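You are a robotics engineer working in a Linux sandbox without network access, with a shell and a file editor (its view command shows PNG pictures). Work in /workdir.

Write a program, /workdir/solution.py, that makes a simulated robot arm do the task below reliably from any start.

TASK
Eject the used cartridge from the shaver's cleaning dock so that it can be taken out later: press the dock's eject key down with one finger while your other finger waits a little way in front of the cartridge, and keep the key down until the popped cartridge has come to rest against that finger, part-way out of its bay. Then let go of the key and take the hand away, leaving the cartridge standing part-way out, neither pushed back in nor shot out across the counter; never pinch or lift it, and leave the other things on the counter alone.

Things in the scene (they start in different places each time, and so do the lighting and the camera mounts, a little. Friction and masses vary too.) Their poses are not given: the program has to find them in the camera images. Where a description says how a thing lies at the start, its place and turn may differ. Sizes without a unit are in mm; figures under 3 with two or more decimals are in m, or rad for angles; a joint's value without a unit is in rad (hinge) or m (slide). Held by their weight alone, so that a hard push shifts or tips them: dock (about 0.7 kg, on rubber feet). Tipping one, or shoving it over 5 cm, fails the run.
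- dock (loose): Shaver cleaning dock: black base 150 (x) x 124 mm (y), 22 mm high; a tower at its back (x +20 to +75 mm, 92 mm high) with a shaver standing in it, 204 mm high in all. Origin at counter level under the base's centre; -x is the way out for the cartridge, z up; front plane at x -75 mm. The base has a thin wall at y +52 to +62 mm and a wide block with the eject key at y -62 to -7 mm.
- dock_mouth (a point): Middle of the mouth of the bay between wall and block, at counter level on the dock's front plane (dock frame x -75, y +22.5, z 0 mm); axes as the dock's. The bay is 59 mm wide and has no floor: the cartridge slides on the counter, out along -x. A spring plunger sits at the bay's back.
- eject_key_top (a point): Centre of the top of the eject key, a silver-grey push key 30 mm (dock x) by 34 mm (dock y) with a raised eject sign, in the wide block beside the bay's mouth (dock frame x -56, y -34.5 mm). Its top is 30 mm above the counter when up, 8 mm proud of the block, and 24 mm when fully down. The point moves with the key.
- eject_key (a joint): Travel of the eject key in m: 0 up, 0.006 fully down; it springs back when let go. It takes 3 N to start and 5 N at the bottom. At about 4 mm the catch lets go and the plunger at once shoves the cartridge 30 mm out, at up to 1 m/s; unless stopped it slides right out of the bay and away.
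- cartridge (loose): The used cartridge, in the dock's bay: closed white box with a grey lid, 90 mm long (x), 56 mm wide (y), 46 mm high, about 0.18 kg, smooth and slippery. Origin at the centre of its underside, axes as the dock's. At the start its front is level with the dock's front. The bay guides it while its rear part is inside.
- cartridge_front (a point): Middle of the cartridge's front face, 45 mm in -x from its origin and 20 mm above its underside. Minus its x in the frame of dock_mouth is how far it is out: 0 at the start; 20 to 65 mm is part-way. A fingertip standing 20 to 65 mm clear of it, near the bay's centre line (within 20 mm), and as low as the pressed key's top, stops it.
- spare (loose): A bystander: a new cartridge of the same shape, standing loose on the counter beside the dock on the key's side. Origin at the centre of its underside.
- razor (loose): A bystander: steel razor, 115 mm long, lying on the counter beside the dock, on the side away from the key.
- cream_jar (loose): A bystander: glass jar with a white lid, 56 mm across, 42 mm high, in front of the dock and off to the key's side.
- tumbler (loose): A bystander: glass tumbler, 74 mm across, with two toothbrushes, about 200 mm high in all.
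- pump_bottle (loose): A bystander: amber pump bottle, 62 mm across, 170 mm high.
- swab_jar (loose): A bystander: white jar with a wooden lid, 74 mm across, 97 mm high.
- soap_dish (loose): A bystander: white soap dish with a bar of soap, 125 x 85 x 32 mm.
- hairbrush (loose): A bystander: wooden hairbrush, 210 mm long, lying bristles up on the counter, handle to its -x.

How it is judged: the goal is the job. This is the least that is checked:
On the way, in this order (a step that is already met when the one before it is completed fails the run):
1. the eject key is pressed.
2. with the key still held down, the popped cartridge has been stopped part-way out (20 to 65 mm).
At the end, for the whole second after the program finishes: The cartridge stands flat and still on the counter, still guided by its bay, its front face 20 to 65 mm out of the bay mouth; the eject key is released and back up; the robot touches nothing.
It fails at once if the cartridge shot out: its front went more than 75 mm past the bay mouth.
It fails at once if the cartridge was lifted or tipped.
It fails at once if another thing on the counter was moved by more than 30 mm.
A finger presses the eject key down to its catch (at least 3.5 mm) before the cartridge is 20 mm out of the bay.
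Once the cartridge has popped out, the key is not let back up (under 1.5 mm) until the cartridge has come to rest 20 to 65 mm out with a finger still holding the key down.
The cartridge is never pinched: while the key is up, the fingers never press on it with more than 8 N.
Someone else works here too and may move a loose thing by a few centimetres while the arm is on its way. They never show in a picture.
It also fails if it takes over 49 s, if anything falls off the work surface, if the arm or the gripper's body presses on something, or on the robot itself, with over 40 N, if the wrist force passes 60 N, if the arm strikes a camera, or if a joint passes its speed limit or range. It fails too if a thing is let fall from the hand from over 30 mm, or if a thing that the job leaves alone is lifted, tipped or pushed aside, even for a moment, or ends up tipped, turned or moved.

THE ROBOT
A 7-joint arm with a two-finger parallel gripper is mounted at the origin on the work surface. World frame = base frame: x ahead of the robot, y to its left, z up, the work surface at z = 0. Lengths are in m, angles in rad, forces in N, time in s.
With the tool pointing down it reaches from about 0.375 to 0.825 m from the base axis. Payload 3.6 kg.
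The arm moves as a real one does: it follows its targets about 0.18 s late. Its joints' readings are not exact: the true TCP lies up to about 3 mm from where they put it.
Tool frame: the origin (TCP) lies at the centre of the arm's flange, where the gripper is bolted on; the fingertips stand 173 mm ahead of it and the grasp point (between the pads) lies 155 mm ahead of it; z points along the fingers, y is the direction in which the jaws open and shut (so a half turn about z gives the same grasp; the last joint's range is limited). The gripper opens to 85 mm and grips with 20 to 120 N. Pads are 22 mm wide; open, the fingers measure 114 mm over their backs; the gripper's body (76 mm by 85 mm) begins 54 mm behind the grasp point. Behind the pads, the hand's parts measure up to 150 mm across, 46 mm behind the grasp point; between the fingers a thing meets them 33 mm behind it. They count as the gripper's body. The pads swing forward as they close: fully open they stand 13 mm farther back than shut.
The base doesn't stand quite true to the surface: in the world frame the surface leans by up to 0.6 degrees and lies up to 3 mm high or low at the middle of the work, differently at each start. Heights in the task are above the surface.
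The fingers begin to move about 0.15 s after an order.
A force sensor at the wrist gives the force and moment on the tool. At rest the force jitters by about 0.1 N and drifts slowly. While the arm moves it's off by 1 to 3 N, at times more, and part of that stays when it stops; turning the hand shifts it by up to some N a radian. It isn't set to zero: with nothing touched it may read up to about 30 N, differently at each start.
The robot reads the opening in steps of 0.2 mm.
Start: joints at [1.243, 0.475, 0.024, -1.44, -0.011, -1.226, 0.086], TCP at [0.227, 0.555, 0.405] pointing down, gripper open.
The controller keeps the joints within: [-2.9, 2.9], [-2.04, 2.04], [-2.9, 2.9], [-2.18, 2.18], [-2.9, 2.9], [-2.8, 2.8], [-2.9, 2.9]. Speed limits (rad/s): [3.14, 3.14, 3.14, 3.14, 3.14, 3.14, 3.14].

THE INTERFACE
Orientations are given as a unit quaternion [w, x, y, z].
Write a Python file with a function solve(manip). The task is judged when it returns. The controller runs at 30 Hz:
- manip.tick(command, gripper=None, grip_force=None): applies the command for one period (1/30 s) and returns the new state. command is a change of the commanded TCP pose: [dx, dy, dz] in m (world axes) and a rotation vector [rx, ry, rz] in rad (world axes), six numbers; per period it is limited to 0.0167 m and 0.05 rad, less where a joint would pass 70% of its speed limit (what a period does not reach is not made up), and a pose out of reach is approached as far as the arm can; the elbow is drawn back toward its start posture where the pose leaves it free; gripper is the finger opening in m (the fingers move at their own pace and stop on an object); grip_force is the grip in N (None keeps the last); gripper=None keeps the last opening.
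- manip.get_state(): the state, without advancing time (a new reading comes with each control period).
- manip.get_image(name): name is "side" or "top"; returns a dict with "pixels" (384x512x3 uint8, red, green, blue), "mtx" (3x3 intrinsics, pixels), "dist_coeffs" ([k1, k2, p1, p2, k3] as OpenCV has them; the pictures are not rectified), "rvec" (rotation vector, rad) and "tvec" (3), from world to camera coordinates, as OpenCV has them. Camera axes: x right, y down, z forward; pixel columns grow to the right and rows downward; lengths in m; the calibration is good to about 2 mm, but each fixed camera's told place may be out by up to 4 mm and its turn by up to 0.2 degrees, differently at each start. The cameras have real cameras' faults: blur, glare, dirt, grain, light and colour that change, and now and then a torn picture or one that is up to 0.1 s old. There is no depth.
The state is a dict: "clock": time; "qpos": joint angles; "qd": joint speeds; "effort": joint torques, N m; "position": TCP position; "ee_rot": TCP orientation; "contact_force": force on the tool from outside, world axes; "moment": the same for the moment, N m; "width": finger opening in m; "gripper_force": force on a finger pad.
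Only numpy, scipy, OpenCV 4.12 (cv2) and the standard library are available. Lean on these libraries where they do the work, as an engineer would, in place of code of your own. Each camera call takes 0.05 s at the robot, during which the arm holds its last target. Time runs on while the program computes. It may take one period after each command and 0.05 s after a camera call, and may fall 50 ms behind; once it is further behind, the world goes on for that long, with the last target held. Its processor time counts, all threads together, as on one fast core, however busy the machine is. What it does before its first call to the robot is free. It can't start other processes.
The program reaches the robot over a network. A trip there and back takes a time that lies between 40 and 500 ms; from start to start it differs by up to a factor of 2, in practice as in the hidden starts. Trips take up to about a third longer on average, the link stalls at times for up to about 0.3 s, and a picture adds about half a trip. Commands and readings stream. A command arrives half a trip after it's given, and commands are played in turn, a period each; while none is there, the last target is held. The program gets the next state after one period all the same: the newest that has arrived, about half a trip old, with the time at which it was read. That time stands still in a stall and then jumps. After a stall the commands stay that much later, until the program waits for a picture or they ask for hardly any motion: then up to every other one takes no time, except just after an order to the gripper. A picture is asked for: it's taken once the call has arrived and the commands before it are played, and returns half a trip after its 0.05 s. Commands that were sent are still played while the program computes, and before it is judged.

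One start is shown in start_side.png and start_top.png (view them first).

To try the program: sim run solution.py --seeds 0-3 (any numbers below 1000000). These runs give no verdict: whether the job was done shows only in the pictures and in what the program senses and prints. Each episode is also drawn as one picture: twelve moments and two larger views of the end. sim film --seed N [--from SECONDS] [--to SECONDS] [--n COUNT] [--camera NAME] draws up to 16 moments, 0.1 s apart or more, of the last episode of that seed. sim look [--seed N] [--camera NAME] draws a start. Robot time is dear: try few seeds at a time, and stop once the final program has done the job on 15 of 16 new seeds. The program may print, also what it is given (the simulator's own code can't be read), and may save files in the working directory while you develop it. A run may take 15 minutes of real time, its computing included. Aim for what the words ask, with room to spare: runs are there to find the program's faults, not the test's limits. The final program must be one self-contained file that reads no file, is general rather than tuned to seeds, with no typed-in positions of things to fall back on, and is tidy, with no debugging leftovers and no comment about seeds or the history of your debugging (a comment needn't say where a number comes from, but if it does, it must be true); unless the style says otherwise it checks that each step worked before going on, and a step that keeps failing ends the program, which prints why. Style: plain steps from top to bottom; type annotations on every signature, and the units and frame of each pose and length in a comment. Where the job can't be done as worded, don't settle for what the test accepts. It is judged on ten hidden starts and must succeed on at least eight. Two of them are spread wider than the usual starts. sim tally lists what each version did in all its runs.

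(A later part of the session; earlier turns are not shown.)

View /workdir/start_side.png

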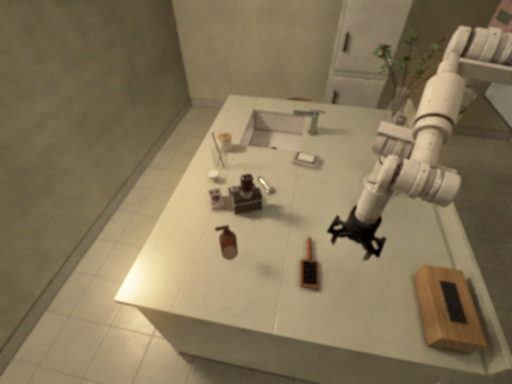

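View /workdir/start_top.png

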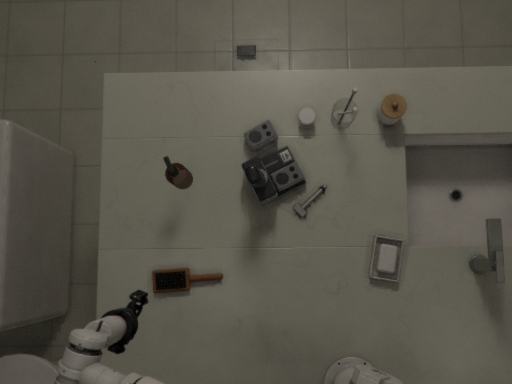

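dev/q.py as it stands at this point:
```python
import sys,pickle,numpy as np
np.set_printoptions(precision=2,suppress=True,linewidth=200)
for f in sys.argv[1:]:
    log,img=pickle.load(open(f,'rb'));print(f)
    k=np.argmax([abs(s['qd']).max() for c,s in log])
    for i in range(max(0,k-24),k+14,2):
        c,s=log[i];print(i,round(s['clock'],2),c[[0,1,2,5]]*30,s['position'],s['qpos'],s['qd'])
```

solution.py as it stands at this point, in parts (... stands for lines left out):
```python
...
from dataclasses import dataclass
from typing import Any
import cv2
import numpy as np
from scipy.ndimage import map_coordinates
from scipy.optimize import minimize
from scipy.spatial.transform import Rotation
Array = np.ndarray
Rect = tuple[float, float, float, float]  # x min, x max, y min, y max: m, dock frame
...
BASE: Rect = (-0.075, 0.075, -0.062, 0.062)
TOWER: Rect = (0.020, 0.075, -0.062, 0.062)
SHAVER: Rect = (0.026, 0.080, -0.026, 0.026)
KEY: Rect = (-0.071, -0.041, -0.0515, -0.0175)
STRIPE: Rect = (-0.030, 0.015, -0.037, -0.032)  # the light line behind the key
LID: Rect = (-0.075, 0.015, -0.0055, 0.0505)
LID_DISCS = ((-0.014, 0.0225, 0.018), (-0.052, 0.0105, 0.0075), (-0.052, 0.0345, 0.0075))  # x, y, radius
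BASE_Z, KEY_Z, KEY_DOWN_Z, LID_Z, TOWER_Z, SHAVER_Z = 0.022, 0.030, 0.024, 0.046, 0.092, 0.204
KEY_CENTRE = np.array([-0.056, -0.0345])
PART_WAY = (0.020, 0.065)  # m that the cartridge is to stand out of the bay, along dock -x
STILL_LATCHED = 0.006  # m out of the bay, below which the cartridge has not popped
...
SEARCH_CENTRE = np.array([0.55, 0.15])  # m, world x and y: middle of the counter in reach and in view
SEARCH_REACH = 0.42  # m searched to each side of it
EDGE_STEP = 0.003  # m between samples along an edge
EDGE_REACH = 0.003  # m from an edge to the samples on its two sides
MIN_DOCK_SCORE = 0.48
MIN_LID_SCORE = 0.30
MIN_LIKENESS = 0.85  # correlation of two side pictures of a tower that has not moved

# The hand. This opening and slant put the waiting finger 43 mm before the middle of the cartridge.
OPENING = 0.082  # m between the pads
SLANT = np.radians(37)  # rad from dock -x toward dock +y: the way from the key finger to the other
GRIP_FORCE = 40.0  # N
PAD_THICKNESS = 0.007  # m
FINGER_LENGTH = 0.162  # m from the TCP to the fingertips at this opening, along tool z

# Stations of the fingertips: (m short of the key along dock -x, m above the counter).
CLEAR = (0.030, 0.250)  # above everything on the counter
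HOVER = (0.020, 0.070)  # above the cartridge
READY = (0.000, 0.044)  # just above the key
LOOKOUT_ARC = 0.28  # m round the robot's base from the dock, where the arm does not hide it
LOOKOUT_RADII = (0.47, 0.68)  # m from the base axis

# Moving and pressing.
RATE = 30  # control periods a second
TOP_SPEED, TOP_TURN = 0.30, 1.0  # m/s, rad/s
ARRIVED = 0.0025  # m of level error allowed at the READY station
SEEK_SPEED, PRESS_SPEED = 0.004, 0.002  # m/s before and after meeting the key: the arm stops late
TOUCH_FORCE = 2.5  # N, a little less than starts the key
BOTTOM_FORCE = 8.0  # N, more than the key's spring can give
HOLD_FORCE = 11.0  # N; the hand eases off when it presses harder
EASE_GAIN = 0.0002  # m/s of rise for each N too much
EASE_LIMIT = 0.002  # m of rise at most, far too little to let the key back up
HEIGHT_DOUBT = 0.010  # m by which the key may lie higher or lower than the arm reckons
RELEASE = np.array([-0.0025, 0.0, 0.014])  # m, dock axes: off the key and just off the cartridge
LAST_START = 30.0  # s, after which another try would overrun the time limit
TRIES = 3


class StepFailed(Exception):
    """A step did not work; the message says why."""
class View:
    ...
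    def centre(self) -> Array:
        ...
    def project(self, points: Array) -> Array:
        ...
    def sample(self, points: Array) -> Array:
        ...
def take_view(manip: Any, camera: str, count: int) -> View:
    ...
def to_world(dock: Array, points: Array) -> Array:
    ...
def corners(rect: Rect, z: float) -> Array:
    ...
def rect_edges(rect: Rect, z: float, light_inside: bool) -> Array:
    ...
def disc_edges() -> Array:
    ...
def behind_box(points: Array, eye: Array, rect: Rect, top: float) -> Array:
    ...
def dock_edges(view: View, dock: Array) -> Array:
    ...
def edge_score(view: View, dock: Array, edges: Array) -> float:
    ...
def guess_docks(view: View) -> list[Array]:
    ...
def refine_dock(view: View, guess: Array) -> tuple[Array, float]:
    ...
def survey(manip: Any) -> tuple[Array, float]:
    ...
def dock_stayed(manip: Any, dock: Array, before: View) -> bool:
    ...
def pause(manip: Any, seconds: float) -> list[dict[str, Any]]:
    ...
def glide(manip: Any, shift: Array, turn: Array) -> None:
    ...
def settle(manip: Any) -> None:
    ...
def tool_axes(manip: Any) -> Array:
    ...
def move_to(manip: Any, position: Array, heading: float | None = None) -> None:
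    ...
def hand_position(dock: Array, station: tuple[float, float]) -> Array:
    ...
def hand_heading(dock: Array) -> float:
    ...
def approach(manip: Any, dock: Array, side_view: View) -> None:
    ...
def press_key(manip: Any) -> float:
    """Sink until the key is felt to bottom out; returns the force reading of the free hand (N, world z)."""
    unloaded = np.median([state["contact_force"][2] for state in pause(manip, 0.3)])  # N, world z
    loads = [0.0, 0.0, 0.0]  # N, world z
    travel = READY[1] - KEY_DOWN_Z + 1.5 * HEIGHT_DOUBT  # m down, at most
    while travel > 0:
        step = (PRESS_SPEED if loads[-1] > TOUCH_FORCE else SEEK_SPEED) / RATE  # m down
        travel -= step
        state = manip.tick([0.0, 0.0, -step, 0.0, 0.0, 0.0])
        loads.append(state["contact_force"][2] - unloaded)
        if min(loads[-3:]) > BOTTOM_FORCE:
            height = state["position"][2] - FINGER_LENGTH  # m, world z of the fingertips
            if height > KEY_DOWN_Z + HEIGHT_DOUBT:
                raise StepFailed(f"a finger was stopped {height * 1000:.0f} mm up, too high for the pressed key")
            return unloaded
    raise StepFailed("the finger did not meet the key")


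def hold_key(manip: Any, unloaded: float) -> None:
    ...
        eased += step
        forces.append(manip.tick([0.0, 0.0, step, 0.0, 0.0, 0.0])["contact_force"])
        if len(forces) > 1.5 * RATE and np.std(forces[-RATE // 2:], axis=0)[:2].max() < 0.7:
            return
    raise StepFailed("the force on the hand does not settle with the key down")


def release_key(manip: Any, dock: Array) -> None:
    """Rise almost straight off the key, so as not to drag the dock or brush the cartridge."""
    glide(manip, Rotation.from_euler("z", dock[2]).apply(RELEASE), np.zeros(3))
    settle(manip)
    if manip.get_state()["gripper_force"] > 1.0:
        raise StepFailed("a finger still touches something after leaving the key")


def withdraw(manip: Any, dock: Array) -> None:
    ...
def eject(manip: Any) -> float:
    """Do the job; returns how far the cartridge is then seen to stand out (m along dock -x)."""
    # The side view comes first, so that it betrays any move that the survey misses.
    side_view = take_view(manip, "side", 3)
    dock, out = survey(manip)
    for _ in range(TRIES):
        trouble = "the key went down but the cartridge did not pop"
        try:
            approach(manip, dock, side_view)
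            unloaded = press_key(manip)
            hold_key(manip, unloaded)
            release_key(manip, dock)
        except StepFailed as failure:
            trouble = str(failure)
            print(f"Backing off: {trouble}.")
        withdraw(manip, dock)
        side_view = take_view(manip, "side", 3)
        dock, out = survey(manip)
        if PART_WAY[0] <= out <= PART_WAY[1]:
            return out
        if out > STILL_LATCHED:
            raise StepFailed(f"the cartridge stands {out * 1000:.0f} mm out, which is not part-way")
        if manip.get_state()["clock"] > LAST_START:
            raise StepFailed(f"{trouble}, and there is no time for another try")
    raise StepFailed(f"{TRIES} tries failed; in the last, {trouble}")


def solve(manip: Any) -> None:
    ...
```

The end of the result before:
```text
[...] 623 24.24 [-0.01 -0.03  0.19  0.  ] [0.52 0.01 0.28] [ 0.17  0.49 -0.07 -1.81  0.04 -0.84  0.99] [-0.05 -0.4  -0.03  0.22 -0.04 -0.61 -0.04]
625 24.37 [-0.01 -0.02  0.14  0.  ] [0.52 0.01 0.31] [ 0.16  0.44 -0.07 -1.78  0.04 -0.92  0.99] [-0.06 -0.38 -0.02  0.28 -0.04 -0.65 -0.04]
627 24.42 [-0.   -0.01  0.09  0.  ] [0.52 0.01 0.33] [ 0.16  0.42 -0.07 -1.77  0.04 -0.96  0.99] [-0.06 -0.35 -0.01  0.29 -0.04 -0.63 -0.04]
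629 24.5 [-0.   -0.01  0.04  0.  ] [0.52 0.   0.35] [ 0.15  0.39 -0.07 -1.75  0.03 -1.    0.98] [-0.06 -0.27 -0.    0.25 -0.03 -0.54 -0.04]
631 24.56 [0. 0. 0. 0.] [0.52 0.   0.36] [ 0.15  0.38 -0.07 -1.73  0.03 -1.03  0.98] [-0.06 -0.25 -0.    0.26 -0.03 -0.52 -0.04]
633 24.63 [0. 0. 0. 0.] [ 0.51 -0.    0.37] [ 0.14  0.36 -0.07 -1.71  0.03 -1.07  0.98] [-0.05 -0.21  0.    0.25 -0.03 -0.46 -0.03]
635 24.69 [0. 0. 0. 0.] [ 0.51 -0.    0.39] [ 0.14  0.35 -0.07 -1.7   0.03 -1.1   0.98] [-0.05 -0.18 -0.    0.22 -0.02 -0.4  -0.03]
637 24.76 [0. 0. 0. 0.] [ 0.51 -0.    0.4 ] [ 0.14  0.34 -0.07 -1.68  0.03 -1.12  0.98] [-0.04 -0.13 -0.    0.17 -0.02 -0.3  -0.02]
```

```bash
cd /workdir; cat > dev/q.py <<'E'
import sys,pickle,numpy as np
np.set_printoptions(precision=2,suppress=True,linewidth=220)
for f in sys.argv[1:]:
    log,img=pickle.load(open(f,'rb'));print(f)
    K=[i for i,(c,s) in enumerate(log) if c[2]<0 and c[0]==0 and c[1]==0]
    k=max(K,key=lambda i:abs(log[i][1]['qpos']-log[i-1][1]['qpos'])[4:].max())
    for i in range(k-2,k+6):
        c,s=log[i];b=log[k-3][1];print(round(s['clock'],3),(s['qpos']-b['qpos'])*1000,s['qd'],s['contact_force']-b['contact_force'],s['moment']-b['moment'],round(s['width']*1000,1))
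E
python3 dev/q.py data/run_*.pkl; sim tally
```

```text
data/run_06432.pkl
16.792 [0. 0. 0. 0. 0. 0. 0.] [-0.    0.    0.01 -0.01 -0.01  0.04  0.  ] [0. 0. 0.] [0. 0. 0.] 82.1
16.967 [-2.33  0.73  1.05 -0.33 -1.25 -0.84 -2.47] [ 0.02  0.   -0.01 -0.   -0.01 -0.    0.05] [0.16 0.32 0.44] [0.07 0.12 0.05] 82.1
16.992 [-1.78  0.74  0.94 -0.41 -1.35 -0.86  0.91] [ 0.02  0.    0.    0.    0.   -0.04  0.33] [ 0.47 -1.8   0.02] [-0.28  0.1  -0.01] 82.1
17.033 [-1.59  0.79  0.94 -0.39 -1.37 -1.07  2.31] [-0.01  0.    0.   -0.    0.    0.01 -0.01] [ 0.18 -2.2  -0.49] [-0.43  0.04 -0.06] 82.1
17.067 [-2.    0.83  1.   -0.37 -1.28 -0.96  0.46] [-0.01  0.   -0.   -0.   -0.    0.02 -0.19] [ 0.26  0.13 -0.25] [-0.07  0.05 -0.  ] 82.1
17.083 [-2.12  0.85  0.98 -0.37 -1.29 -0.69 -1.55] [-0.01  0.    0.    0.    0.01  0.   -0.04] [ 0.24 -0.36  0.42] [-0.09  0.1   0.02] 82.1
17.125 [-2.12  0.91  1.01 -0.38 -1.29 -0.7  -1.48] [ 0.01  0.   -0.    0.   -0.   -0.    0.  ] [ 0.02 -0.4  -0.15] [-0.1   0.08  0.01] 82.1
17.167 [-1.99  1.    0.98 -0.4  -1.31 -0.52 -1.08] [-0.    0.    0.   -0.   -0.    0.01  0.01] [-0.56 -0.9   0.29] [-0.21  0.14 -0.  ] 82.1
data/run_15123.pkl
16.417 [ 0.02  0.11  0.29 -0.05 -0.01  0.16 -0.71] [ 0.    0.01  0.01 -0.   -0.    0.    0.05] [-0.49  0.94 -0.35] [ 0.03 -0.08  0.  ] 82.1
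16.458 [ 0.    0.26  0.5  -0.13 -0.13  0.35  0.72] [-0.01  0.   -0.    0.   -0.02  0.01 -0.03] [ 0.57 -0.11 -0.55] [-0.21 -0.21 -0.08] 82.1
16.483 [-0.08  0.36  0.66 -0.34 -6.63 -1.16 -3.65] [ 0.03  0.01 -0.05 -0.   -0.45 -0.15  0.47] [ 0.34 -5.55  2.03] [-0.52 -0.25  0.62] 82.1
16.517 [-0.86  0.35  0.51 -0.44 -1.46 -1.36  1.31] [ 0.01  0.01 -0.    0.    0.07  0.02  0.18] [-0.79 -2.09 -0.52] [-0.45 -0.29 -0.06] 82.1
16.542 [-0.46  0.62  0.56 -0.51 -2.46 -0.72  1.23] [ 0.    0.    0.   -0.    0.01  0.    0.01] [ 0.23 -2.16 -0.67] [-0.57 -0.15 -0.07] 82.1
16.583 [-0.9   0.67  0.49 -0.63 -1.45 -0.5   1.06] [-0.    0.    0.01 -0.   -0.01  0.01 -0.01] [-0.5  -0.03 -0.91] [-0.19 -0.06 -0.03] 82.1
16.625 [-0.84  0.79  0.61 -0.67 -1.51 -0.26  1.15] [-0.01  0.    0.   -0.    0.    0.   -0.  ] [ 0.1  -1.33 -0.64] [-0.43 -0.11 -0.05] 82.1
16.658 [-0.97  0.88  0.68 -0.7  -1.5  -0.16  1.12] [ 0.  0.  0. -0. -0.  0.  0.] [-0.14 -1.06 -0.6 ] [-0.35 -0.1  -0.04] 82.1
data/run_32361.pkl
16.267 [ 0.3   0.25  0.07 -0.01 -0.1   0.56  1.17] [ 0.01  0.01 -0.   -0.    0.   -0.    0.15] [ 0.84 -1.1   0.59] [-0.2  -0.1  -0.02] 79.9
16.3 [ 0.7   0.44 -0.33 -0.68 -6.5   0.36 -2.2 ] [ 0.04  0.01 -0.16 -0.    0.12  0.15 -0.48] [  7.73 -12.97   1.33] [-0.98 -0.47  0.18] 79.9
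16.333 [-0.41  0.48  0.08 -0.69 -2.3   0.63  4.46] [-0.08  0.    0.12  0.01 -0.02 -0.   -0.09] [ 2.   -4.63  0.42] [-0.56 -0.47 -0.18] 79.9
16.375 [-2.01  0.85  0.69 -0.67 -0.94  1.45 -0.14] [-0.02  0.01  0.02  0.01 -0.    0.    0.  ] [-1.58  2.12  0.03] [0.48 0.23 0.12] 79.9
16.4 [-2.08  1.01  0.8  -0.59 -1.07  1.64  0.02] [ 0.01  0.   -0.   -0.01 -0.    0.01  0.01] [-0.11  0.45  0.87] [0.21 0.1  0.09] 79.9
16.433 [-1.6   1.15  0.68 -0.56 -1.26  1.66  1.59] [ 0.01  0.   -0.   -0.    0.   -0.01  0.24] [ 0.96 -1.48  0.75] [-0.27 -0.13 -0.02] 79.9
16.458 [-1.39  1.23  0.65 -0.61 -1.27  1.6   3.99] [ 0.01  0.   -0.01  0.   -0.01  0.01 -0.02] [ 1.3  -1.49  0.41] [-0.31 -0.24 -0.07] 79.9
16.5 [-1.57  1.41  0.71 -0.6  -1.19  1.73  3.84] [-0.01  0.01  0.    0.    0.    0.   -0.02] [ 0.61 -1.04  0.5 ] [-0.15 -0.1  -0.01] 79.9
data/run_49366.pkl
16.033 [ 0.01  0.23  0.11 -0.13 -0.17  0.31  0.18] [-0.    0.01  0.   -0.   -0.    0.01 -0.  ] [-0.39 -0.21  0.1 ] [-0.04 -0.04 -0.01] 79.9
16.067 [ 0.07  0.52 -1.27  0.   -4.81  2.42 -0.71] [-0.03 -0.   -0.04  0.    0.21  0.08 -0.16] [ 2.52 -2.51  0.47] [-0.13  0.09  0.09] 79.9
16.1 [-2.3   0.48  0.49 -0.25 -1.54  1.74  4.36] [-0.05  0.02  0.    0.01 -0.04  0.04 -0.13] [-0.05  2.98  0.16] [ 0.22 -0.04 -0.04] 79.9
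16.133 [-3.64  0.82  0.76 -0.48 -1.46  2.92  0.51] [-0.02  0.01  0.    0.   -0.    0.01 -0.02] [-0.44  2.84 -0.25] [0.57 0.07 0.03] 79.9
16.167 [-3.75  0.96  0.85 -0.46 -1.54  2.95  0.55] [ 0.01  0.   -0.    0.   -0.01  0.    0.  ] [0.31 2.26 0.24] [0.41 0.02 0.02] 79.9
16.2 [-3.12  1.07  0.69 -0.43 -1.83  2.97  1.51] [ 0.02  0.   -0.    0.   -0.01 -0.01  0.16] [ 0.83 -1.2   0.35] [-0.26 -0.14 -0.04] 79.9
16.225 [-2.92  1.13  0.66 -0.44 -1.88  2.51  4.38] [ 0.    0.   -0.   -0.    0.    0.03  0.  ] [ 0.96 -1.97  0.58] [-0.43 -0.27 -0.1 ] 79.9
16.267 [-3.36  1.3   0.76 -0.44 -1.67  2.68  4.19] [-0.01  0.01  0.    0.    0.01  0.   -0.03] [0.48 0.75 0.44] [ 0.07 -0.09 -0.02] 79.9
data/run_77920.pkl
14.042 [-2.07  0.24  1.24  0.07  1.76 -0.11  0.53] [-0.03  0.01  0.02 -0.    0.01 -0.01  0.04] [-2.07  5.17 -0.39] [0.69 0.14 0.07] 79.9
14.067 [-2.2   0.4   1.51  0.09  1.7   0.08  0.68] [ 0.01  0.01  0.    0.   -0.    0.01  0.02] [-2.11  4.29 -0.17] [0.49 0.2  0.03] 79.9
14.108 [-1.48  0.62  1.49  0.01  1.62  0.34  4.82] [ 0.01  0.01  0.   -0.   -0.    0.   -0.06] [-2.28  1.75  0.1 ] [-0.04  0.18 -0.11] 79.9
14.133 [-1.32  0.76  1.43 -0.11  1.55  0.63  4.86] [-0.    0.    0.   -0.01  0.    0.01 -0.  ] [-1.65  0.77 -0.19] [-0.18  0.08 -0.12] 79.9
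14.167 [-1.59  0.94  1.52 -0.29  1.62  1.14  4.15] [-0.01  0.    0.01 -0.   -0.    0.01 -0.09] [-2.09  2.17  0.17] [ 0.06  0.13 -0.08] 79.9
14.2 [-1.92  1.12  1.74 -0.41  1.61  1.59  2.47] [-0.01  0.01  0.01 -0.   -0.    0.01 -0.03] [-1.96  1.85 -0.05] [ 0.04  0.14 -0.06] 79.9
14.242 [-2.27  1.35  2.04 -0.56  1.61  2.08  1.55] [-0.01  0.01  0.01 -0.   -0.    0.01 -0.01] [-2.19  1.79  0.22] [ 0.04  0.17 -0.07] 79.9
14.267 [-2.44  1.49  2.21 -0.65  1.61  2.36  1.45] [-0.01  0.01  0.01 -0.   -0.    0.01  0.  ] [-2.65  1.48  0.22] [ 0.04  0.17 -0.07] 79.9
data/run_78047.pkl
16.475 [ 0.1   0.15  0.35 -0.03 -0.03  0.5   0.27] [ 0.01  0.01  0.    0.   -0.    0.01  0.  ] [ 0.7   0.36 -0.09] [-0.04 -0.11 -0.05] 82.1
16.508 [ 0.49  0.23  0.36 -0.03 -0.48  0.58  3.99] [ 0.01  0.   -0.01  0.   -0.   -0.02  0.22] [ 1.16 -0.82 -0.04] [-0.24 -0.05 -0.08] 82.1
16.542 [ 1.03  0.39 -0.95 -0.5  -5.68  1.09 -0.4 ] [ 0.01  0.01 -0.11  0.03  0.27  0.04 -0.1 ] [ 1.75 -3.35 -0.4 ] [-0.26 -0.12  0.08] 82.1
16.583 [-1.33  0.36  0.87 -0.32 -1.78  0.71  3.54] [-0.04  0.02  0.    0.01 -0.05  0.02 -0.53] [ 0.86  1.56 -0.06] [ 0.04 -0.   -0.09] 82.1
16.608 [-2.16  0.56  1.   -0.67 -1.53  1.84  0.15] [-0.01  0.01  0.    0.   -0.02  0.   -0.01] [ 0.89  2.83 -1.08] [ 0.39 -0.14  0.01] 82.1
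16.65 [-1.85  0.59  0.91 -0.59 -1.79  1.78  0.81] [ 0.01 -0.   -0.01  0.   -0.   -0.    0.08] [ 1.2  -0.54 -0.28] [-0.25 -0.13 -0.09] 82.1
16.675 [-1.7   0.59  0.96 -0.52 -1.76  1.33  4.03] [ 0.   -0.    0.   -0.01 -0.01 -0.    0.  ] [ 0.83 -0.54  0.31] [-0.24 -0.14 -0.12] 82.1
16.717 [-1.76  0.62  0.96 -0.56 -1.75  1.49  3.9 ] [-0.   -0.    0.   -0.    0.    0.   -0.04] [ 0.95  0.11 -0.  ] [-0.16 -0.11 -0.08] 82.1
data/run_95802.pkl
17.058 [ 0.01  0.17  0.27 -0.11 -0.11  0.52  1.8 ] [-0.    0.   -0.01 -0.    0.01 -0.    0.14] [ 0.76 -1.47 -0.18] [-0.26  0.03 -0.02] 82.1
17.092 [ 0.01  0.34 -1.16 -0.4  -3.79 -0.68 -0.65] [-0.04 -0.   -0.04  0.    0.33  0.04  0.11] [ 2.11 -3.68  0.2 ] [-0.15  0.04  0.14] 82.1
17.117 [-2.02  0.22  0.68 -0.36 -0.91 -1.14  4.59] [-0.06  0.01  0.02  0.02  0.05  0.03 -0.  ] [ 0.08  2.43 -1.53] [-0.25 -0.03 -0.16] 82.1
17.15 [-3.17  0.52  0.81 -0.52 -1.07 -0.27  0.27] [-0.01  0.01  0.    0.   -0.   -0.    0.  ] [-0.04  1.95 -0.72] [0.39 0.1  0.07] 82.1
17.192 [-2.8   0.59  0.67 -0.48 -1.3  -0.16  0.58] [ 0.02  0.   -0.01 -0.   -0.01  0.    0.02] [ 0.68 -0.91 -0.42] [-0.19 -0.03 -0.04] 82.1
17.225 [-2.31  0.61  0.61 -0.48 -1.4  -0.49  4.72] [ 0.01  0.   -0.01 -0.01 -0.    0.03 -0.  ] [ 1.14 -2.44 -0.45] [-0.53 -0.14 -0.1 ] 82.1
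17.25 [-2.33  0.66  0.62 -0.44 -1.4  -0.45  4.65] [-0.01  0.    0.    0.    0.    0.   -0.01] [ 1.21 -2.41 -0.14] [-0.52 -0.07 -0.09] 82.1
17.283 [-2.68  0.72  0.68 -0.48 -1.28 -0.27  3.21] [-0.01  0.   -0.    0.   -0.    0.01 -0.17] [ 0.34 -0.81 -0.38] [-0.2   0.01 -0.03] 82.1
version 1, dev/cap.py: 3 runs, on seeds 0,5,9; peak wrist force 0 N, highest fall 0 mm, largest shift of a thing to be left alone 0 mm
version 2, dev/e1.py: 1 runs, on seeds 9; peak wrist force 17 N, highest fall 0 mm, largest shift of a thing to be left alone 0 mm
version 3, dev/r.py: 4 runs, on seeds 0-3; peak wrist force 33 N, highest fall 0 mm, largest shift of a thing to be left alone 0 mm
version 4, dev/g.py: 4 runs, on seeds 2-5; peak wrist force 20 N, highest fall 0 mm, largest shift of a thing to be left alone 0 mm
The program as it stands hasn't run.
```

```bash
cd /workdir; python3 - <<'E'
s=open('solution.py').read()
def rep(a,b):
    global s
    assert s.count(a)==1,a
    s=s.replace(a,b)
rep('OPENING = 0.082','OPENING = 0.079');rep('np.radians(37)','np.radians(33)');rep('finger 43 mm before the middle of the cartridge','finger 44 mm before the cartridge, near its middle')
rep('''BOTTOM_FORCE =''','''PRESS_TWIST = -0.03  # rad/s about world z while the key goes down
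BOTTOM_FORCE =''')
rep('''RELEASE = np.array([-0.0025,''','''CLOSE_UP_TURN = -0.07  # rad about world z: brings the waiting finger about 4 mm nearer the dock
RELEASE = np.array([-0.003,''')
rep('''of the free hand (N, world z)."""''','''of the free hand (N, world z).

    A slow twist against the key's friction takes up the play in the wrist's last joint,
    which the cartridge's blow would otherwise whip across.
    """''')
rep('''        step = (PRESS_SPEED if loads[-1] > TOUCH_FORCE else SEEK_SPEED) / RATE  # m down
''','''        on_key = loads[-1] > TOUCH_FORCE
        step = (PRESS_SPEED if on_key else SEEK_SPEED) / RATE  # m down
''')
rep('-step, 0.0, 0.0, 0.0])','-step, 0.0, 0.0, PRESS_TWIST / RATE if on_key else 0.0])')
rep('loads[-1] > TOUCH_FORCE','manip.get_state()["gripper_force"] > TOUCH_FORCE')
rep('TOUCH_FORCE = 2.5  # N, a little less than starts the key','TOUCH_FORCE = 0.5  # N on a finger pad that shows it is touching something')
rep('["gripper_force"] > 1.0','["gripper_force"] > TOUCH_FORCE')
rep('''def release_key(''','''def close_up(manip: Any, dock: Array) -> None:
    """Pivot on the pressed key so that the other finger meets the cartridge, which rebounds a few mm."""
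    turn = np.array([0.0, 0.0, CLOSE_UP_TURN])  # rad, world axes
    lever = manip.get_state()["position"] - to_world(dock, np.array([*KEY_CENTRE, KEY_DOWN_Z]))  # m, world axes
    glide(manip, np.cross(turn, lever), turn)


def release_key(''')
rep('''            hold_key(manip, unloaded)
''','''            hold_key(manip, unloaded)
            close_up(manip, dock)
            hold_key(manip, unloaded)
''')
open('solution.py','w').write(s)
E
cat >> dev/rec.py <<'E'
_survey=survey
def survey(m):
    d,o=_survey(m);print('dock',(d*1000).round(1),'out',round(o*1000));return d,o
E
(cat solution.py dev/rec.py; echo "PRESS_TWIST=0.03") > dev/opp.py; sim run dev/opp.py --seeds 3-4 | grep -v drawn; cat solution.py dev/gap.py dev/rec.py > dev/g.py; sim run dev/g.py --seeds 3-5| grep -v drawn; python3 dev/q.py data/run_{15123,78047,95802}.pkl
```

```text
seed 3: ran (29.72 s, 1.12 s of it while the program computed)
  peaks (forces smoothed over 0.04 s; joint_speed as a share of its limit): {'wrist_N': 17.29, 'joint_speed': 0.32}
  printed:
    dock [ 413.7  249.1 1736.6] out 0
    dock [ 409.8  251.2 1717.2] out 47
    Done: the cartridge stands 47 mm out of its bay.
    data/run_15123.pkl
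seed 4: ran (30.58 s, 1.42 s of it while the program computed)
  peaks (forces smoothed over 0.04 s; joint_speed as a share of its limit): {'wrist_N': 15.3, 'joint_speed': 1.0}
  printed:
    dock [ 648.2  100.1 1276.1] out 0
    dock [ 646.3  103.1 1260.6] out 48
    Done: the cartridge stands 48 mm out of its bay.
    data/run_78047.pkl
2 run
seed 3: ran (32.32 s, 1.07 s of it while the program computed)
  peaks (forces smoothed over 0.04 s; joint_speed as a share of its limit): {'wrist_N': 22.13, 'joint_speed': 0.44}
  printed:
    dock [ 413.7  249.1 1736.6] out 0
    held at, rel. plan 1.6819644303729144
    [(-4.0, 0.0), (-3.5, 0.0), (-3.1, 0.0), (-2.9, 0.0), (-2.7, 0.0), (-2.5, 0.0), (-2.3, 0.0), (-2.1, 0.0), (-1.7, 0.0), (-1.4, 0.0), (-1.1, 0.0), (-0.8, 0.0), (-0.5, 0.0), (-0.1, 0.0), (0.1, 0.0), (0.4, 0.0), (0.7, 0.0), (1.0, 0.0), (1.3, 0.0), (1.6, 0.0), (1.9, 0.0), (2.2, 0.0), (2.5, 0.0), (2.8, 0.01), (3.1, 0.22), (3.3, 0.22), (3.7, 0.23)]
    dock [ 414.6  247.5 1739.6] out 35
    Done: the cartridge stands 35 mm out of its bay.
    data/run_15123.pkl
seed 4: ran (32.79 s, 1.17 s of it while the program computed)
  peaks (forces smoothed over 0.04 s; joint_speed as a share of its limit): {'wrist_N': 21.94, 'joint_speed': 0.88}
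  printed:
    dock [ 648.2  100.1 1276.1] out 0
    held at, rel. plan 1.584893833015358
    [(-6.0, 0.0), (-5.8, 0.0), (-5.4, 0.0), (-4.5, 0.0), (-3.7, 0.0), (-2.8, 0.0), (-2.3, 0.0), (-1.8, 0.0), (-1.5, 0.0), (-1.2, 0.0), (-0.9, 0.0), (-0.6, 0.0), (-0.4, 0.0), (-0.1, 0.0), (0.2, 0.0), (0.5, 0.0), (0.8, 0.0), (1.1, 0.0), (1.4, 0.0), (1.7, 0.0), (2.0, 0.0), (2.3, 0.01), (2.5, 0.17), (2.8, 0.17), (3.2, 0.18)]
    dock [ 650.4   98.4 1288.6] out 36
    Done: the cartridge stands 36 mm out of its bay.
    data/run_78047.pkl
seed 5: ran (33.52 s, 1.14 s of it while the program computed)
  peaks (forces smoothed over 0.04 s; joint_speed as a share of its limit): {'wrist_N': 20.07, 'joint_speed': 0.19}
  printed:
    dock [ 580.8  196.  1462.2] out 0
    held at, rel. plan 2.426031339780589
    [(-3.8, 0.0), (-3.9, 0.0), (-3.8, 0.0), (-3.8, 0.0), (-3.6, 0.0), (-3.5, 0.0), (-3.4, 0.0), (-3.2, 0.0), (-3.1, 0.0), (-3.0, 0.0), (-2.8, 0.0), (-2.3, 0.0), (-1.8, 0.0), (-1.4, 0.0), (-1.0, 0.0), (-0.6, 0.0), (-0.2, 0.0), (0.2, 0.0), (0.5, 0.0), (0.8, 0.0), (1.2, 0.0), (1.5, 0.01), (1.7, 0.07), (2.0, 0.19), (2.2, 0.18)]
    dock [ 582.4  195.4 1478.1] out 33
    Done: the cartridge stands 33 mm out of its bay.
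    data/run_95802.pkl
3 run
data/run_15123.pkl
16.008 [ 0.47  0.19 -0.24 -0.05 -0.03  0.21  1.07] [ 0.01  0.01 -0.01  0.   -0.    0.01  0.02] [ 0.08 -0.73 -0.15] [-0.16 -0.05 -0.03] 79.0
16.05 [ 0.84  0.46 -1.28 -0.42 -5.05  1.69  0.38] [ 0.02  0.01 -0.15  0.02  0.31  0.17  0.56] [ 4.5  -6.96 -2.5 ] [-0.88 -0.41  0.41] 79.0
16.075 [-0.61  0.35 -0.93 -0.1   0.32  1.21  7.16] [-0.05  0.    0.02 -0.02  0.05  0.02 -0.19] [-0.77  3.18 -2.02] [-0.04 -0.21 -0.22] 79.0
16.108 [-1.76  0.65 -1.   -0.02  1.4   1.48  3.17] [-0.01  0.01 -0.01  0.01  0.04  0.   -0.03] [-1.74  3.59 -0.41] [0.53 0.04 0.01] 79.0
16.142 [-1.43  0.76 -1.17 -0.13  1.57  1.7   4.25] [ 0.03  0.   -0.01  0.01 -0.01  0.    0.04] [-0.24  1.52 -0.1 ] [ 0.29 -0.18 -0.03] 79.0
16.175 [-0.69  0.86 -1.29 -0.18  1.45  1.73  7.98] [ 0.01  0.    0.   -0.    0.   -0.    0.22] [ 1.07 -1.45 -0.2 ] [-0.24 -0.28 -0.1 ] 79.0
16.217 [-0.72  1.07 -1.27 -0.16  1.46  1.75  8.27] [-0.01  0.    0.    0.    0.    0.   -0.06] [ 0.74 -0.76  0.33] [-0.18 -0.29 -0.09] 79.0
16.242 [-1.06  1.16 -1.24 -0.11  1.52  1.91  6.25] [-0.01  0.    0.    0.    0.01  0.    0.01] [1.01 0.44 0.24] [ 0.05 -0.2  -0.04] 79.0
data/run_78047.pkl
16.383 [-0.72  0.23  0.07 -0.23  0.89  0.69 -1.19] [-0.01  0.01 -0.01  0.02  0.01 -0.02 -0.01] [-0.34  0.99 -0.85] [ 0.33 -0.12  0.12] 79.0
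16.417 [-0.47  0.22 -0.   -0.25  0.83  0.66  0.29] [ 0.02 -0.   -0.    0.   -0.01 -0.    0.05] [-0.38 -0.6  -0.22] [-0.01 -0.16  0.05] 79.0
16.458 [ 0.04  0.22 -0.02 -0.24  0.76  0.18  5.54] [ 0.   -0.    0.    0.   -0.01 -0.02  0.  ] [-0.18 -1.85 -0.6 ] [-0.34 -0.2  -0.06] 79.0
16.483 [ 0.05  0.24 -0.03 -0.17  0.72  0.18  5.77] [-0.01 -0.    0.   -0.    0.   -0.    0.02] [ 0.22 -1.96  0.03] [-0.34 -0.14 -0.  ] 79.0
16.517 [-0.11  0.24 -0.01 -0.18  0.76  0.26  4.2 ] [-0.    0.   -0.    0.   -0.    0.01 -0.13] [ 0.27 -1.5  -0.45] [-0.23 -0.18  0.01] 79.0
16.55 [-0.26  0.31  0.02 -0.2   0.81  0.38  3.52] [-0.    0.01  0.   -0.    0.   -0.    0.03] [ 0.27 -0.68 -0.47] [-0.08 -0.17  0.03] 79.0
16.583 [-0.19  0.52  0.02 -0.2   0.81  0.46  4.63] [ 0.01  0.01 -0.   -0.   -0.    0.    0.04] [ 0.66 -0.94 -0.83] [-0.09 -0.18  0.03] 79.0
16.617 [-0.02  0.69 -0.01 -0.2   0.75  0.53  5.83] [ 0.    0.   -0.   -0.   -0.    0.    0.03] [ 0.44 -1.51 -0.71] [-0.24 -0.15  0.02] 79.0
data/run_95802.pkl
17.158 [-0.42  0.12  0.07  0.02  0.28  0.15  0.59] [ 0.    0.   -0.01 -0.01  0.    0.01  0.03] [ 0.29  1.78 -0.1 ] [0.1  0.   0.02] 79.0
17.2 [ 0.31  0.24 -0.09  0.03  0.07  0.13  2.94] [ 0.03  0.   -0.01 -0.01 -0.   -0.    0.2 ] [ 0.75 -1.53 -0.45] [-0.61 -0.13 -0.11] 79.0
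17.225 [ 0.83  0.3  -0.3  -0.01  0.02 -0.08  6.85] [ 0.02  0.   -0.01  0.   -0.01  0.02  0.01] [ 1.15 -2.2  -0.74] [-0.78 -0.2  -0.17] 79.0
17.258 [ 1.03  0.39 -0.54  0.02  0.05 -0.13  7.14] [-0.  0. -0. -0.  0. -0.  0.] [ 1.19 -1.81 -0.55] [-0.7  -0.2  -0.15] 79.0
17.283 [ 0.86  0.47 -0.5   0.05  0.12 -0.12  7.2 ] [-0.01  0.    0.   -0.    0.    0.   -0.  ] [ 0.78 -0.74 -0.6 ] [-0.49 -0.12 -0.12] 79.0
17.325 [ 0.81  0.63 -0.52  0.04  0.1   0.2   5.56] [ 0.    0.   -0.   -0.   -0.    0.    0.01] [ 0.64 -0.83 -0.48] [-0.51 -0.11 -0.1 ] 79.0
17.367 [ 0.93  0.78 -0.53  0.03  0.09  0.23  6.84] [ 0.    0.   -0.    0.   -0.   -0.    0.05] [ 0.5  -1.32 -0.36] [-0.58 -0.11 -0.12] 79.0
17.392 [ 1.    0.87 -0.52  0.02  0.1   0.15  8.45] [ 0.    0.    0.    0.    0.   -0.    0.06] [ 0.21 -1.14 -0.35] [-0.56 -0.11 -0.11] 79.0
```

```bash
cd /workdir; cat > dev/c.py <<'E'
import sys,pickle,numpy as np
from scipy.spatial.transform import Rotation as Ro
np.set_printoptions(precision=2,suppress=True,linewidth=220)
log,img=pickle.load(open(sys.argv[1],'rb'));d=np.array(eval(sys.argv[2]))/1000
K=[i for i,(c,s) in enumerate(log) if s['gripper_force']>0.005];D=Ro.from_euler('z',-d[2]);b=log[K[0]-5][1]
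def pt(s,v): return D.apply(s['position']+Ro.from_quat(s['ee_rot'],scalar_first=True).apply(v)-[d[0],d[1],0])*1000
V=[(a*.011,c*.0395,.162) for a in(1,-1) for c in (1,-1)];v=max(V,key=lambda v:pt(b,v)[1]);k=(0,-v[1]*1.09,.162)
for i in list(range(K[0]-3,K[0]+20,4))+list(range(K[0]+20,K[0]+50))+list(range(K[0]+50,K[-1]+5,8)):
    c,s=log[i];print(round(s['clock'],2),pt(s,v),pt(s,k)[:2],s['qd'][4:],D.apply(s['contact_force']-b['contact_force']),round((s['moment']-b['moment'])[2],2),round(s['gripper_force'],2),round(c[5]*30,2))
print(np.abs([s['qd'] for c,s in log]).max(0))
E
python3 dev/c.py data/run_78047.pkl 648.2,100.1,1276.1
(cat solution.py; cat <<'E'
def solve(m):
    sv=take_view(m,'side',3);d,o=survey(m);approach(m,d,sv);withdraw(m,d)
E
) > dev/np.py; sim run dev/np.py --seeds 4
```

```text
14.82 [-118.95   19.16   34.88] [-55.71 -35.03] [-0.01  0.01  0.  ] [-0.08  0.01 -0.11] 0.01 0.0 0.0
14.95 [-119.04   19.     34.5 ] [-55.68 -35.05] [-0.01  0.01 -0.06] [-0.46  0.41  1.61] 0.0 0.83 -0.03
15.09 [-119.07   18.95   34.14] [-55.72 -35.1 ] [-0.    0.01  0.02] [-1.16  0.98  3.16] 0.04 1.71 -0.03
15.22 [-119.04   19.02   33.53] [-55.73 -35.1 ] [-0.    0.01  0.01] [-0.61  1.24  3.41] 0.04 1.81 -0.03
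15.36 [-118.91   19.17   33.02] [-55.75 -35.11] [0.   0.   0.02] [-0.51  1.43  3.53] 0.05 1.86 -0.03
15.48 [-118.74   19.37   32.64] [-55.75 -35.12] [-0.    0.    0.03] [-0.8   1.97  4.04] 0.04 2.03 -0.03
15.58 [-118.59   19.53   32.38] [-55.75 -35.13] [-0.    0.    0.03] [-0.35  2.18  3.89] 0.07 1.94 -0.03
15.62 [-118.53   19.59   32.29] [-55.75 -35.13] [-0.    0.    0.03] [-0.82  2.11  4.16] 0.06 2.1 -0.03
15.66 [-118.48   19.65   32.19] [-55.75 -35.13] [-0.    0.    0.03] [-0.7   2.25  3.91] 0.08 1.96 -0.03
15.68 [-118.43   19.69   32.12] [-55.75 -35.15] [-0.    0.    0.03] [-0.94  2.27  4.4 ] 0.09 2.09 -0.03
15.72 [-118.39   19.73   32.06] [-55.76 -35.16] [-0.    0.    0.03] [-1.01  2.65  4.63] 0.08 2.18 -0.03
15.75 [-118.34   19.8    31.97] [-55.75 -35.15] [-0.    0.    0.03] [-0.36  3.02  4.33] 0.09 2.0 -0.03
15.79 [-118.26   19.85   31.88] [-55.74 -35.17] [0.   0.   0.03] [-1.21  3.13  4.88] 0.08 2.19 -0.03
15.82 [-118.22   19.89   31.82] [-55.76 -35.19] [0.   0.01 0.03] [-0.88  3.25  4.35] 0.1 2.06 -0.03
15.86 [-118.11   19.82   31.73] [-55.69 -35.32] [-0.    0.01  0.03] [-1.05  2.63  4.52] 0.09 2.01 -0.03
15.88 [-118.06   19.85   31.68] [-55.69 -35.33] [-0.    0.    0.03] [-1.66  2.7   4.65] 0.09 2.1 -0.03
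15.91 [-118.04   19.88   31.64] [-55.7  -35.35] [-0.   -0.    0.03] [-0.97  2.93  4.36] 0.1 2.14 -0.03
15.95 [-117.98   19.9    31.56] [-55.71 -35.4 ] [0.   0.01 0.03] [-1.03  2.93  4.3 ] 0.1 2.23 -0.03
15.98 [-117.89   19.9    31.5 ] [-55.66 -35.46] [0.   0.   0.03] [-0.57  3.02  3.92] 0.1 1.99 -0.03
16.02 [-117.79   19.97   31.4 ] [-55.64 -35.47] [-0.    0.    0.03] [-1.5   3.12  4.09] 0.09 2.1 -0.03
16.05 [-117.77   20.     31.35] [-55.65 -35.47] [0.   0.   0.02] [-1.32  3.41  4.15] 0.08 2.15 -0.03
16.09 [-117.68   19.94   31.28] [-55.63 -35.61] [0.   0.01 0.02] [-0.96  2.75  4.12] 0.09 2.2 -0.03
16.12 [-117.64   19.96   31.24] [-55.63 -35.63] [0.   0.   0.03] [-0.94  2.94  4.42] 0.1 2.25 -0.03
16.15 [-117.6    20.     31.18] [-55.63 -35.65] [0.   0.   0.03] [-1.24  3.65  4.99] 0.11 2.32 -0.03
16.18 [-117.51   19.97   31.11] [-55.6  -35.73] [-0.    0.01  0.04] [-0.27  3.34  3.82] 0.1 1.92 -0.03
16.22 [-117.32   19.96   31.01] [-55.46 -35.8 ] [0.01 0.02 0.04] [0.39 2.53 2.78] 0.09 1.71 -0.03
16.25 [-116.81   19.79   30.93] [-54.99 -36.02] [-0.01  0.02  0.04] [0.17 1.53 3.33] 0.06 1.85 -0.03
16.29 [-116.52   19.96   30.94] [-54.84 -36.  ] [-0.46 -0.16 -2.77] [0.32 0.76 2.67] 0.0 7.65 -0.03
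16.31 [-117.98   19.31   31.1 ] [-56.07 -36.4 ] [ 0.39 -0.01 -0.1 ] [-3.23 -1.31  3.28] 0.16 2.77 -0.03
16.35 [-117.39   19.81   30.87] [-55.88 -36.33] [ 0.01  0.01 -0.85] [1.1  1.13 4.16] 0.01 1.89 -0.03
16.38 [-117.6    19.76   30.6 ] [-56.09 -36.39] [ 0.01 -0.02 -0.01] [1.95 1.74 3.31] 0.13 1.9 -0.03
16.42 [-117.47   19.84   30.61] [-56.02 -36.38] [-0.01 -0.    0.05] [0.41 1.32 3.94] 0.05 1.9 -0.03
16.46 [-117.09   20.18   30.63] [-55.91 -36.33] [-0.01 -0.02  0.  ] [-0.73  0.76  3.56] -0.05 1.91 -0.03
16.48 [-117.08   20.15   30.65] [-55.92 -36.37] [ 0.   -0.    0.02] [-0.71  0.35  4.19] 0.0 1.91 -0.03
16.52 [-117.2    20.07   30.64] [-55.95 -36.36] [-0.    0.01 -0.13] [-0.26  0.43  3.7 ] 0.01 1.91 -0.03
16.55 [-117.27   20.03   30.58] [-55.99 -36.37] [ 0.   -0.    0.03] [0.52 0.68 3.69] 0.04 1.92 -0.03
16.58 [-117.21   20.09   30.45] [-55.99 -36.37] [-0.    0.    0.04] [0.39 0.22 3.33] 0.03 1.94 -0.03
16.86 [-116.73   20.55   29.84] [-55.97 -36.41] [-0.    0.    0.03] [-0.15  1.03  4.03] 0.05 2.06 -0.03
17.12 [-116.35   20.89   29.3 ] [-56.04 -36.54] [0.   0.01 0.03] [0.49 3.29 4.55] 0.13 2.15 -0.03
17.38 [-116.16   20.92   28.75] [-56.33 -37.02] [0.   0.   0.02] [2.34 2.59 4.56] 0.15 2.24 -0.03
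17.65 [-116.26   20.83   28.33] [-56.94 -37.63] [-0.    0.    0.03] [3.13 2.14 5.32] 0.15 2.73 -0.03
17.92 [-115.91   21.07   28.22] [-57.03 -37.83] [ 0.   -0.    0.02] [3.37 4.04 9.05] 0.27 4.47 0.0
18.19 [-115.65   21.02   28.08] [-57.24 -38.35] [-0.   -0.    0.03] [ 3.25  4.75 11.71] 0.3 5.82 0.0
18.45 [-115.54   21.     28.06] [-57.32 -38.56] [0. 0. 0.] [ 2.91  4.96 11.36] 0.3 5.79 0.0
18.71 [-115.69   20.86   27.98] [-57.58 -38.8 ] [ 0. -0. -0.] [ 4.23  4.15 11.9 ] 0.31 6.12 0.0
18.98 [-115.62   20.88   27.92] [-57.56 -38.83] [-0.01 -0.    0.  ] [ 3.55  4.89 13.92] 0.31 7.06 0.0
19.26 [-115.63   20.84   27.86] [-57.55 -38.86] [-0.  0.  0.] [ 3.62  5.42 16.12] 0.34 8.18 0.0
19.52 [-115.63   20.8    27.82] [-57.55 -38.89] [-0. -0.  0.] [ 3.31  6.12 17.93] 0.34 9.05 -0.1
19.77 [-115.56   20.84   27.78] [-57.56 -38.93] [-0.    0.    0.03] [ 3.49  6.93 19.3 ] 0.39 9.87 -0.17
20.06 [-114.12   22.09   27.81] [-57.94 -39.39] [0.03 0.01 0.13] [ 4.33  4.69 17.51] 0.4 9.11 0.0
20.32 [-112.49   23.59   27.77] [-58.29 -39.64] [0.01 0.   0.04] [ 4.53  3.93 17.03] 0.39 8.81 0.0
20.59 [-112.18   23.86   27.72] [-58.33 -39.67] [0.   0.   0.01] [ 5.48  4.39 18.77] 0.42 9.56 0.0
20.85 [-112.07   23.94   27.67] [-58.32 -39.68] [-0.   -0.    0.01] [ 5.19  4.76 20.02] 0.43 10.16 0.0
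21.12 [-111.99   23.95   27.69] [-58.23 -39.66] [-0.01 -0.    0.01] [ 3.45  4.81 20.77] 0.36 10.59 0.0
21.38 [-111.98   23.99   27.76] [-58.22 -39.62] [-0.01  0.    0.  ] [ 3.63  4.13 18.09] 0.34 9.25 0.0
21.65 [-111.99   23.98   27.79] [-58.26 -39.65] [-0.01  0.    0.  ] [ 3.48  4.07 16.55] 0.31 8.41 0.0
21.92 [-112.01   23.99   27.9 ] [-58.32 -39.68] [-0.    0.02 -0.01] [ 3.47  3.22 11.32] 0.23 5.68 0.0
22.18 [-114.75   25.09   33.72] [-61.15 -38.65] [-0.01 -0.08 -0.01] [ 1.88 -1.02  2.33] 0.03 1.34 0.0
22.46 [-117.99   26.3    41.76] [-64.42 -37.47] [-0.01 -0.01 -0.  ] [ 0.2   0.47 -0.16] 0.02 0.0 0.0
22.73 [-118.27   25.76   43.  ] [-64.69 -38.  ] [-0. -0. -0.] [ 0.01  0.09 -0.18] 0.01 0.0 0.0
22.99 [-117.11   25.89   43.23] [-63.4  -37.76] [-0.   -0.    0.01] [ 0.11  0.17 -0.19] 0.01 0.0 0.0
23.25 [-114.96   25.81   43.51] [-61.11 -37.72] [-0.   -0.    0.01] [-0.21  0.47  0.35] 0.01 0.0 0.0
23.52 [-113.81   25.58   43.7 ] [-59.93 -37.93] [-0.   -0.    0.01] [-0.22  0.09  0.02] 0.01 0.0 0.0
23.78 [-112.98   25.39   43.83] [-59.11 -38.13] [-0.   -0.    0.01] [-0.26  0.39 -0.32] 0.01 0.0 0.0
24.06 [-112.2    25.41   43.98] [-58.33 -38.11] [-0.   -0.    0.01] [-0.27  0.33  0.16] 0.02 0.0 0.0
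24.32 [-111.41   25.38   44.12] [-57.54 -38.14] [-0.   -0.    0.01] [-0.19  0.4   0.15] 0.01 0.0 0.0
24.58 [-110.59   25.33   44.27] [-56.72 -38.19] [-0.   -0.    0.01] [-0.04  0.64 -0.14] 0.01 0.0 0.0
24.85 [-109.79   25.29   44.42] [-55.92 -38.23] [-0. -0.  0.] [ 0.16  0.12 -0.16] 0.02 0.07 0.0
25.12 [-109.05   25.22   44.48] [-55.18 -38.3 ] [-0.   -0.    0.01] [-0.38 -0.07 -0.07] 0.02 0.18 0.0
25.38 [-108.31   25.45   43.82] [-54.44 -38.07] [ 0. -0.  0.] [-0.77  0.2   0.36] 0.04 0.31 0.0
25.65 [-108.83   27.45   51.92] [-54.83 -35.95] [-0.   -0.22 -0.03] [-0.26 -0.03 -1.59] 0.01 0.0 0.0
[0.51 0.32 0.35 0.35 0.46 0.58 2.77]
seed 4: ran (16.35 s, 0.58 s of it while the program computed)
  peaks (forces smoothed over 0.04 s; joint_speed as a share of its limit): {'wrist_N': 3.54, 'joint_speed': 0.18}
seed 4 drawn, picture: /workdir/pics/film_18_4.png
1 run
```

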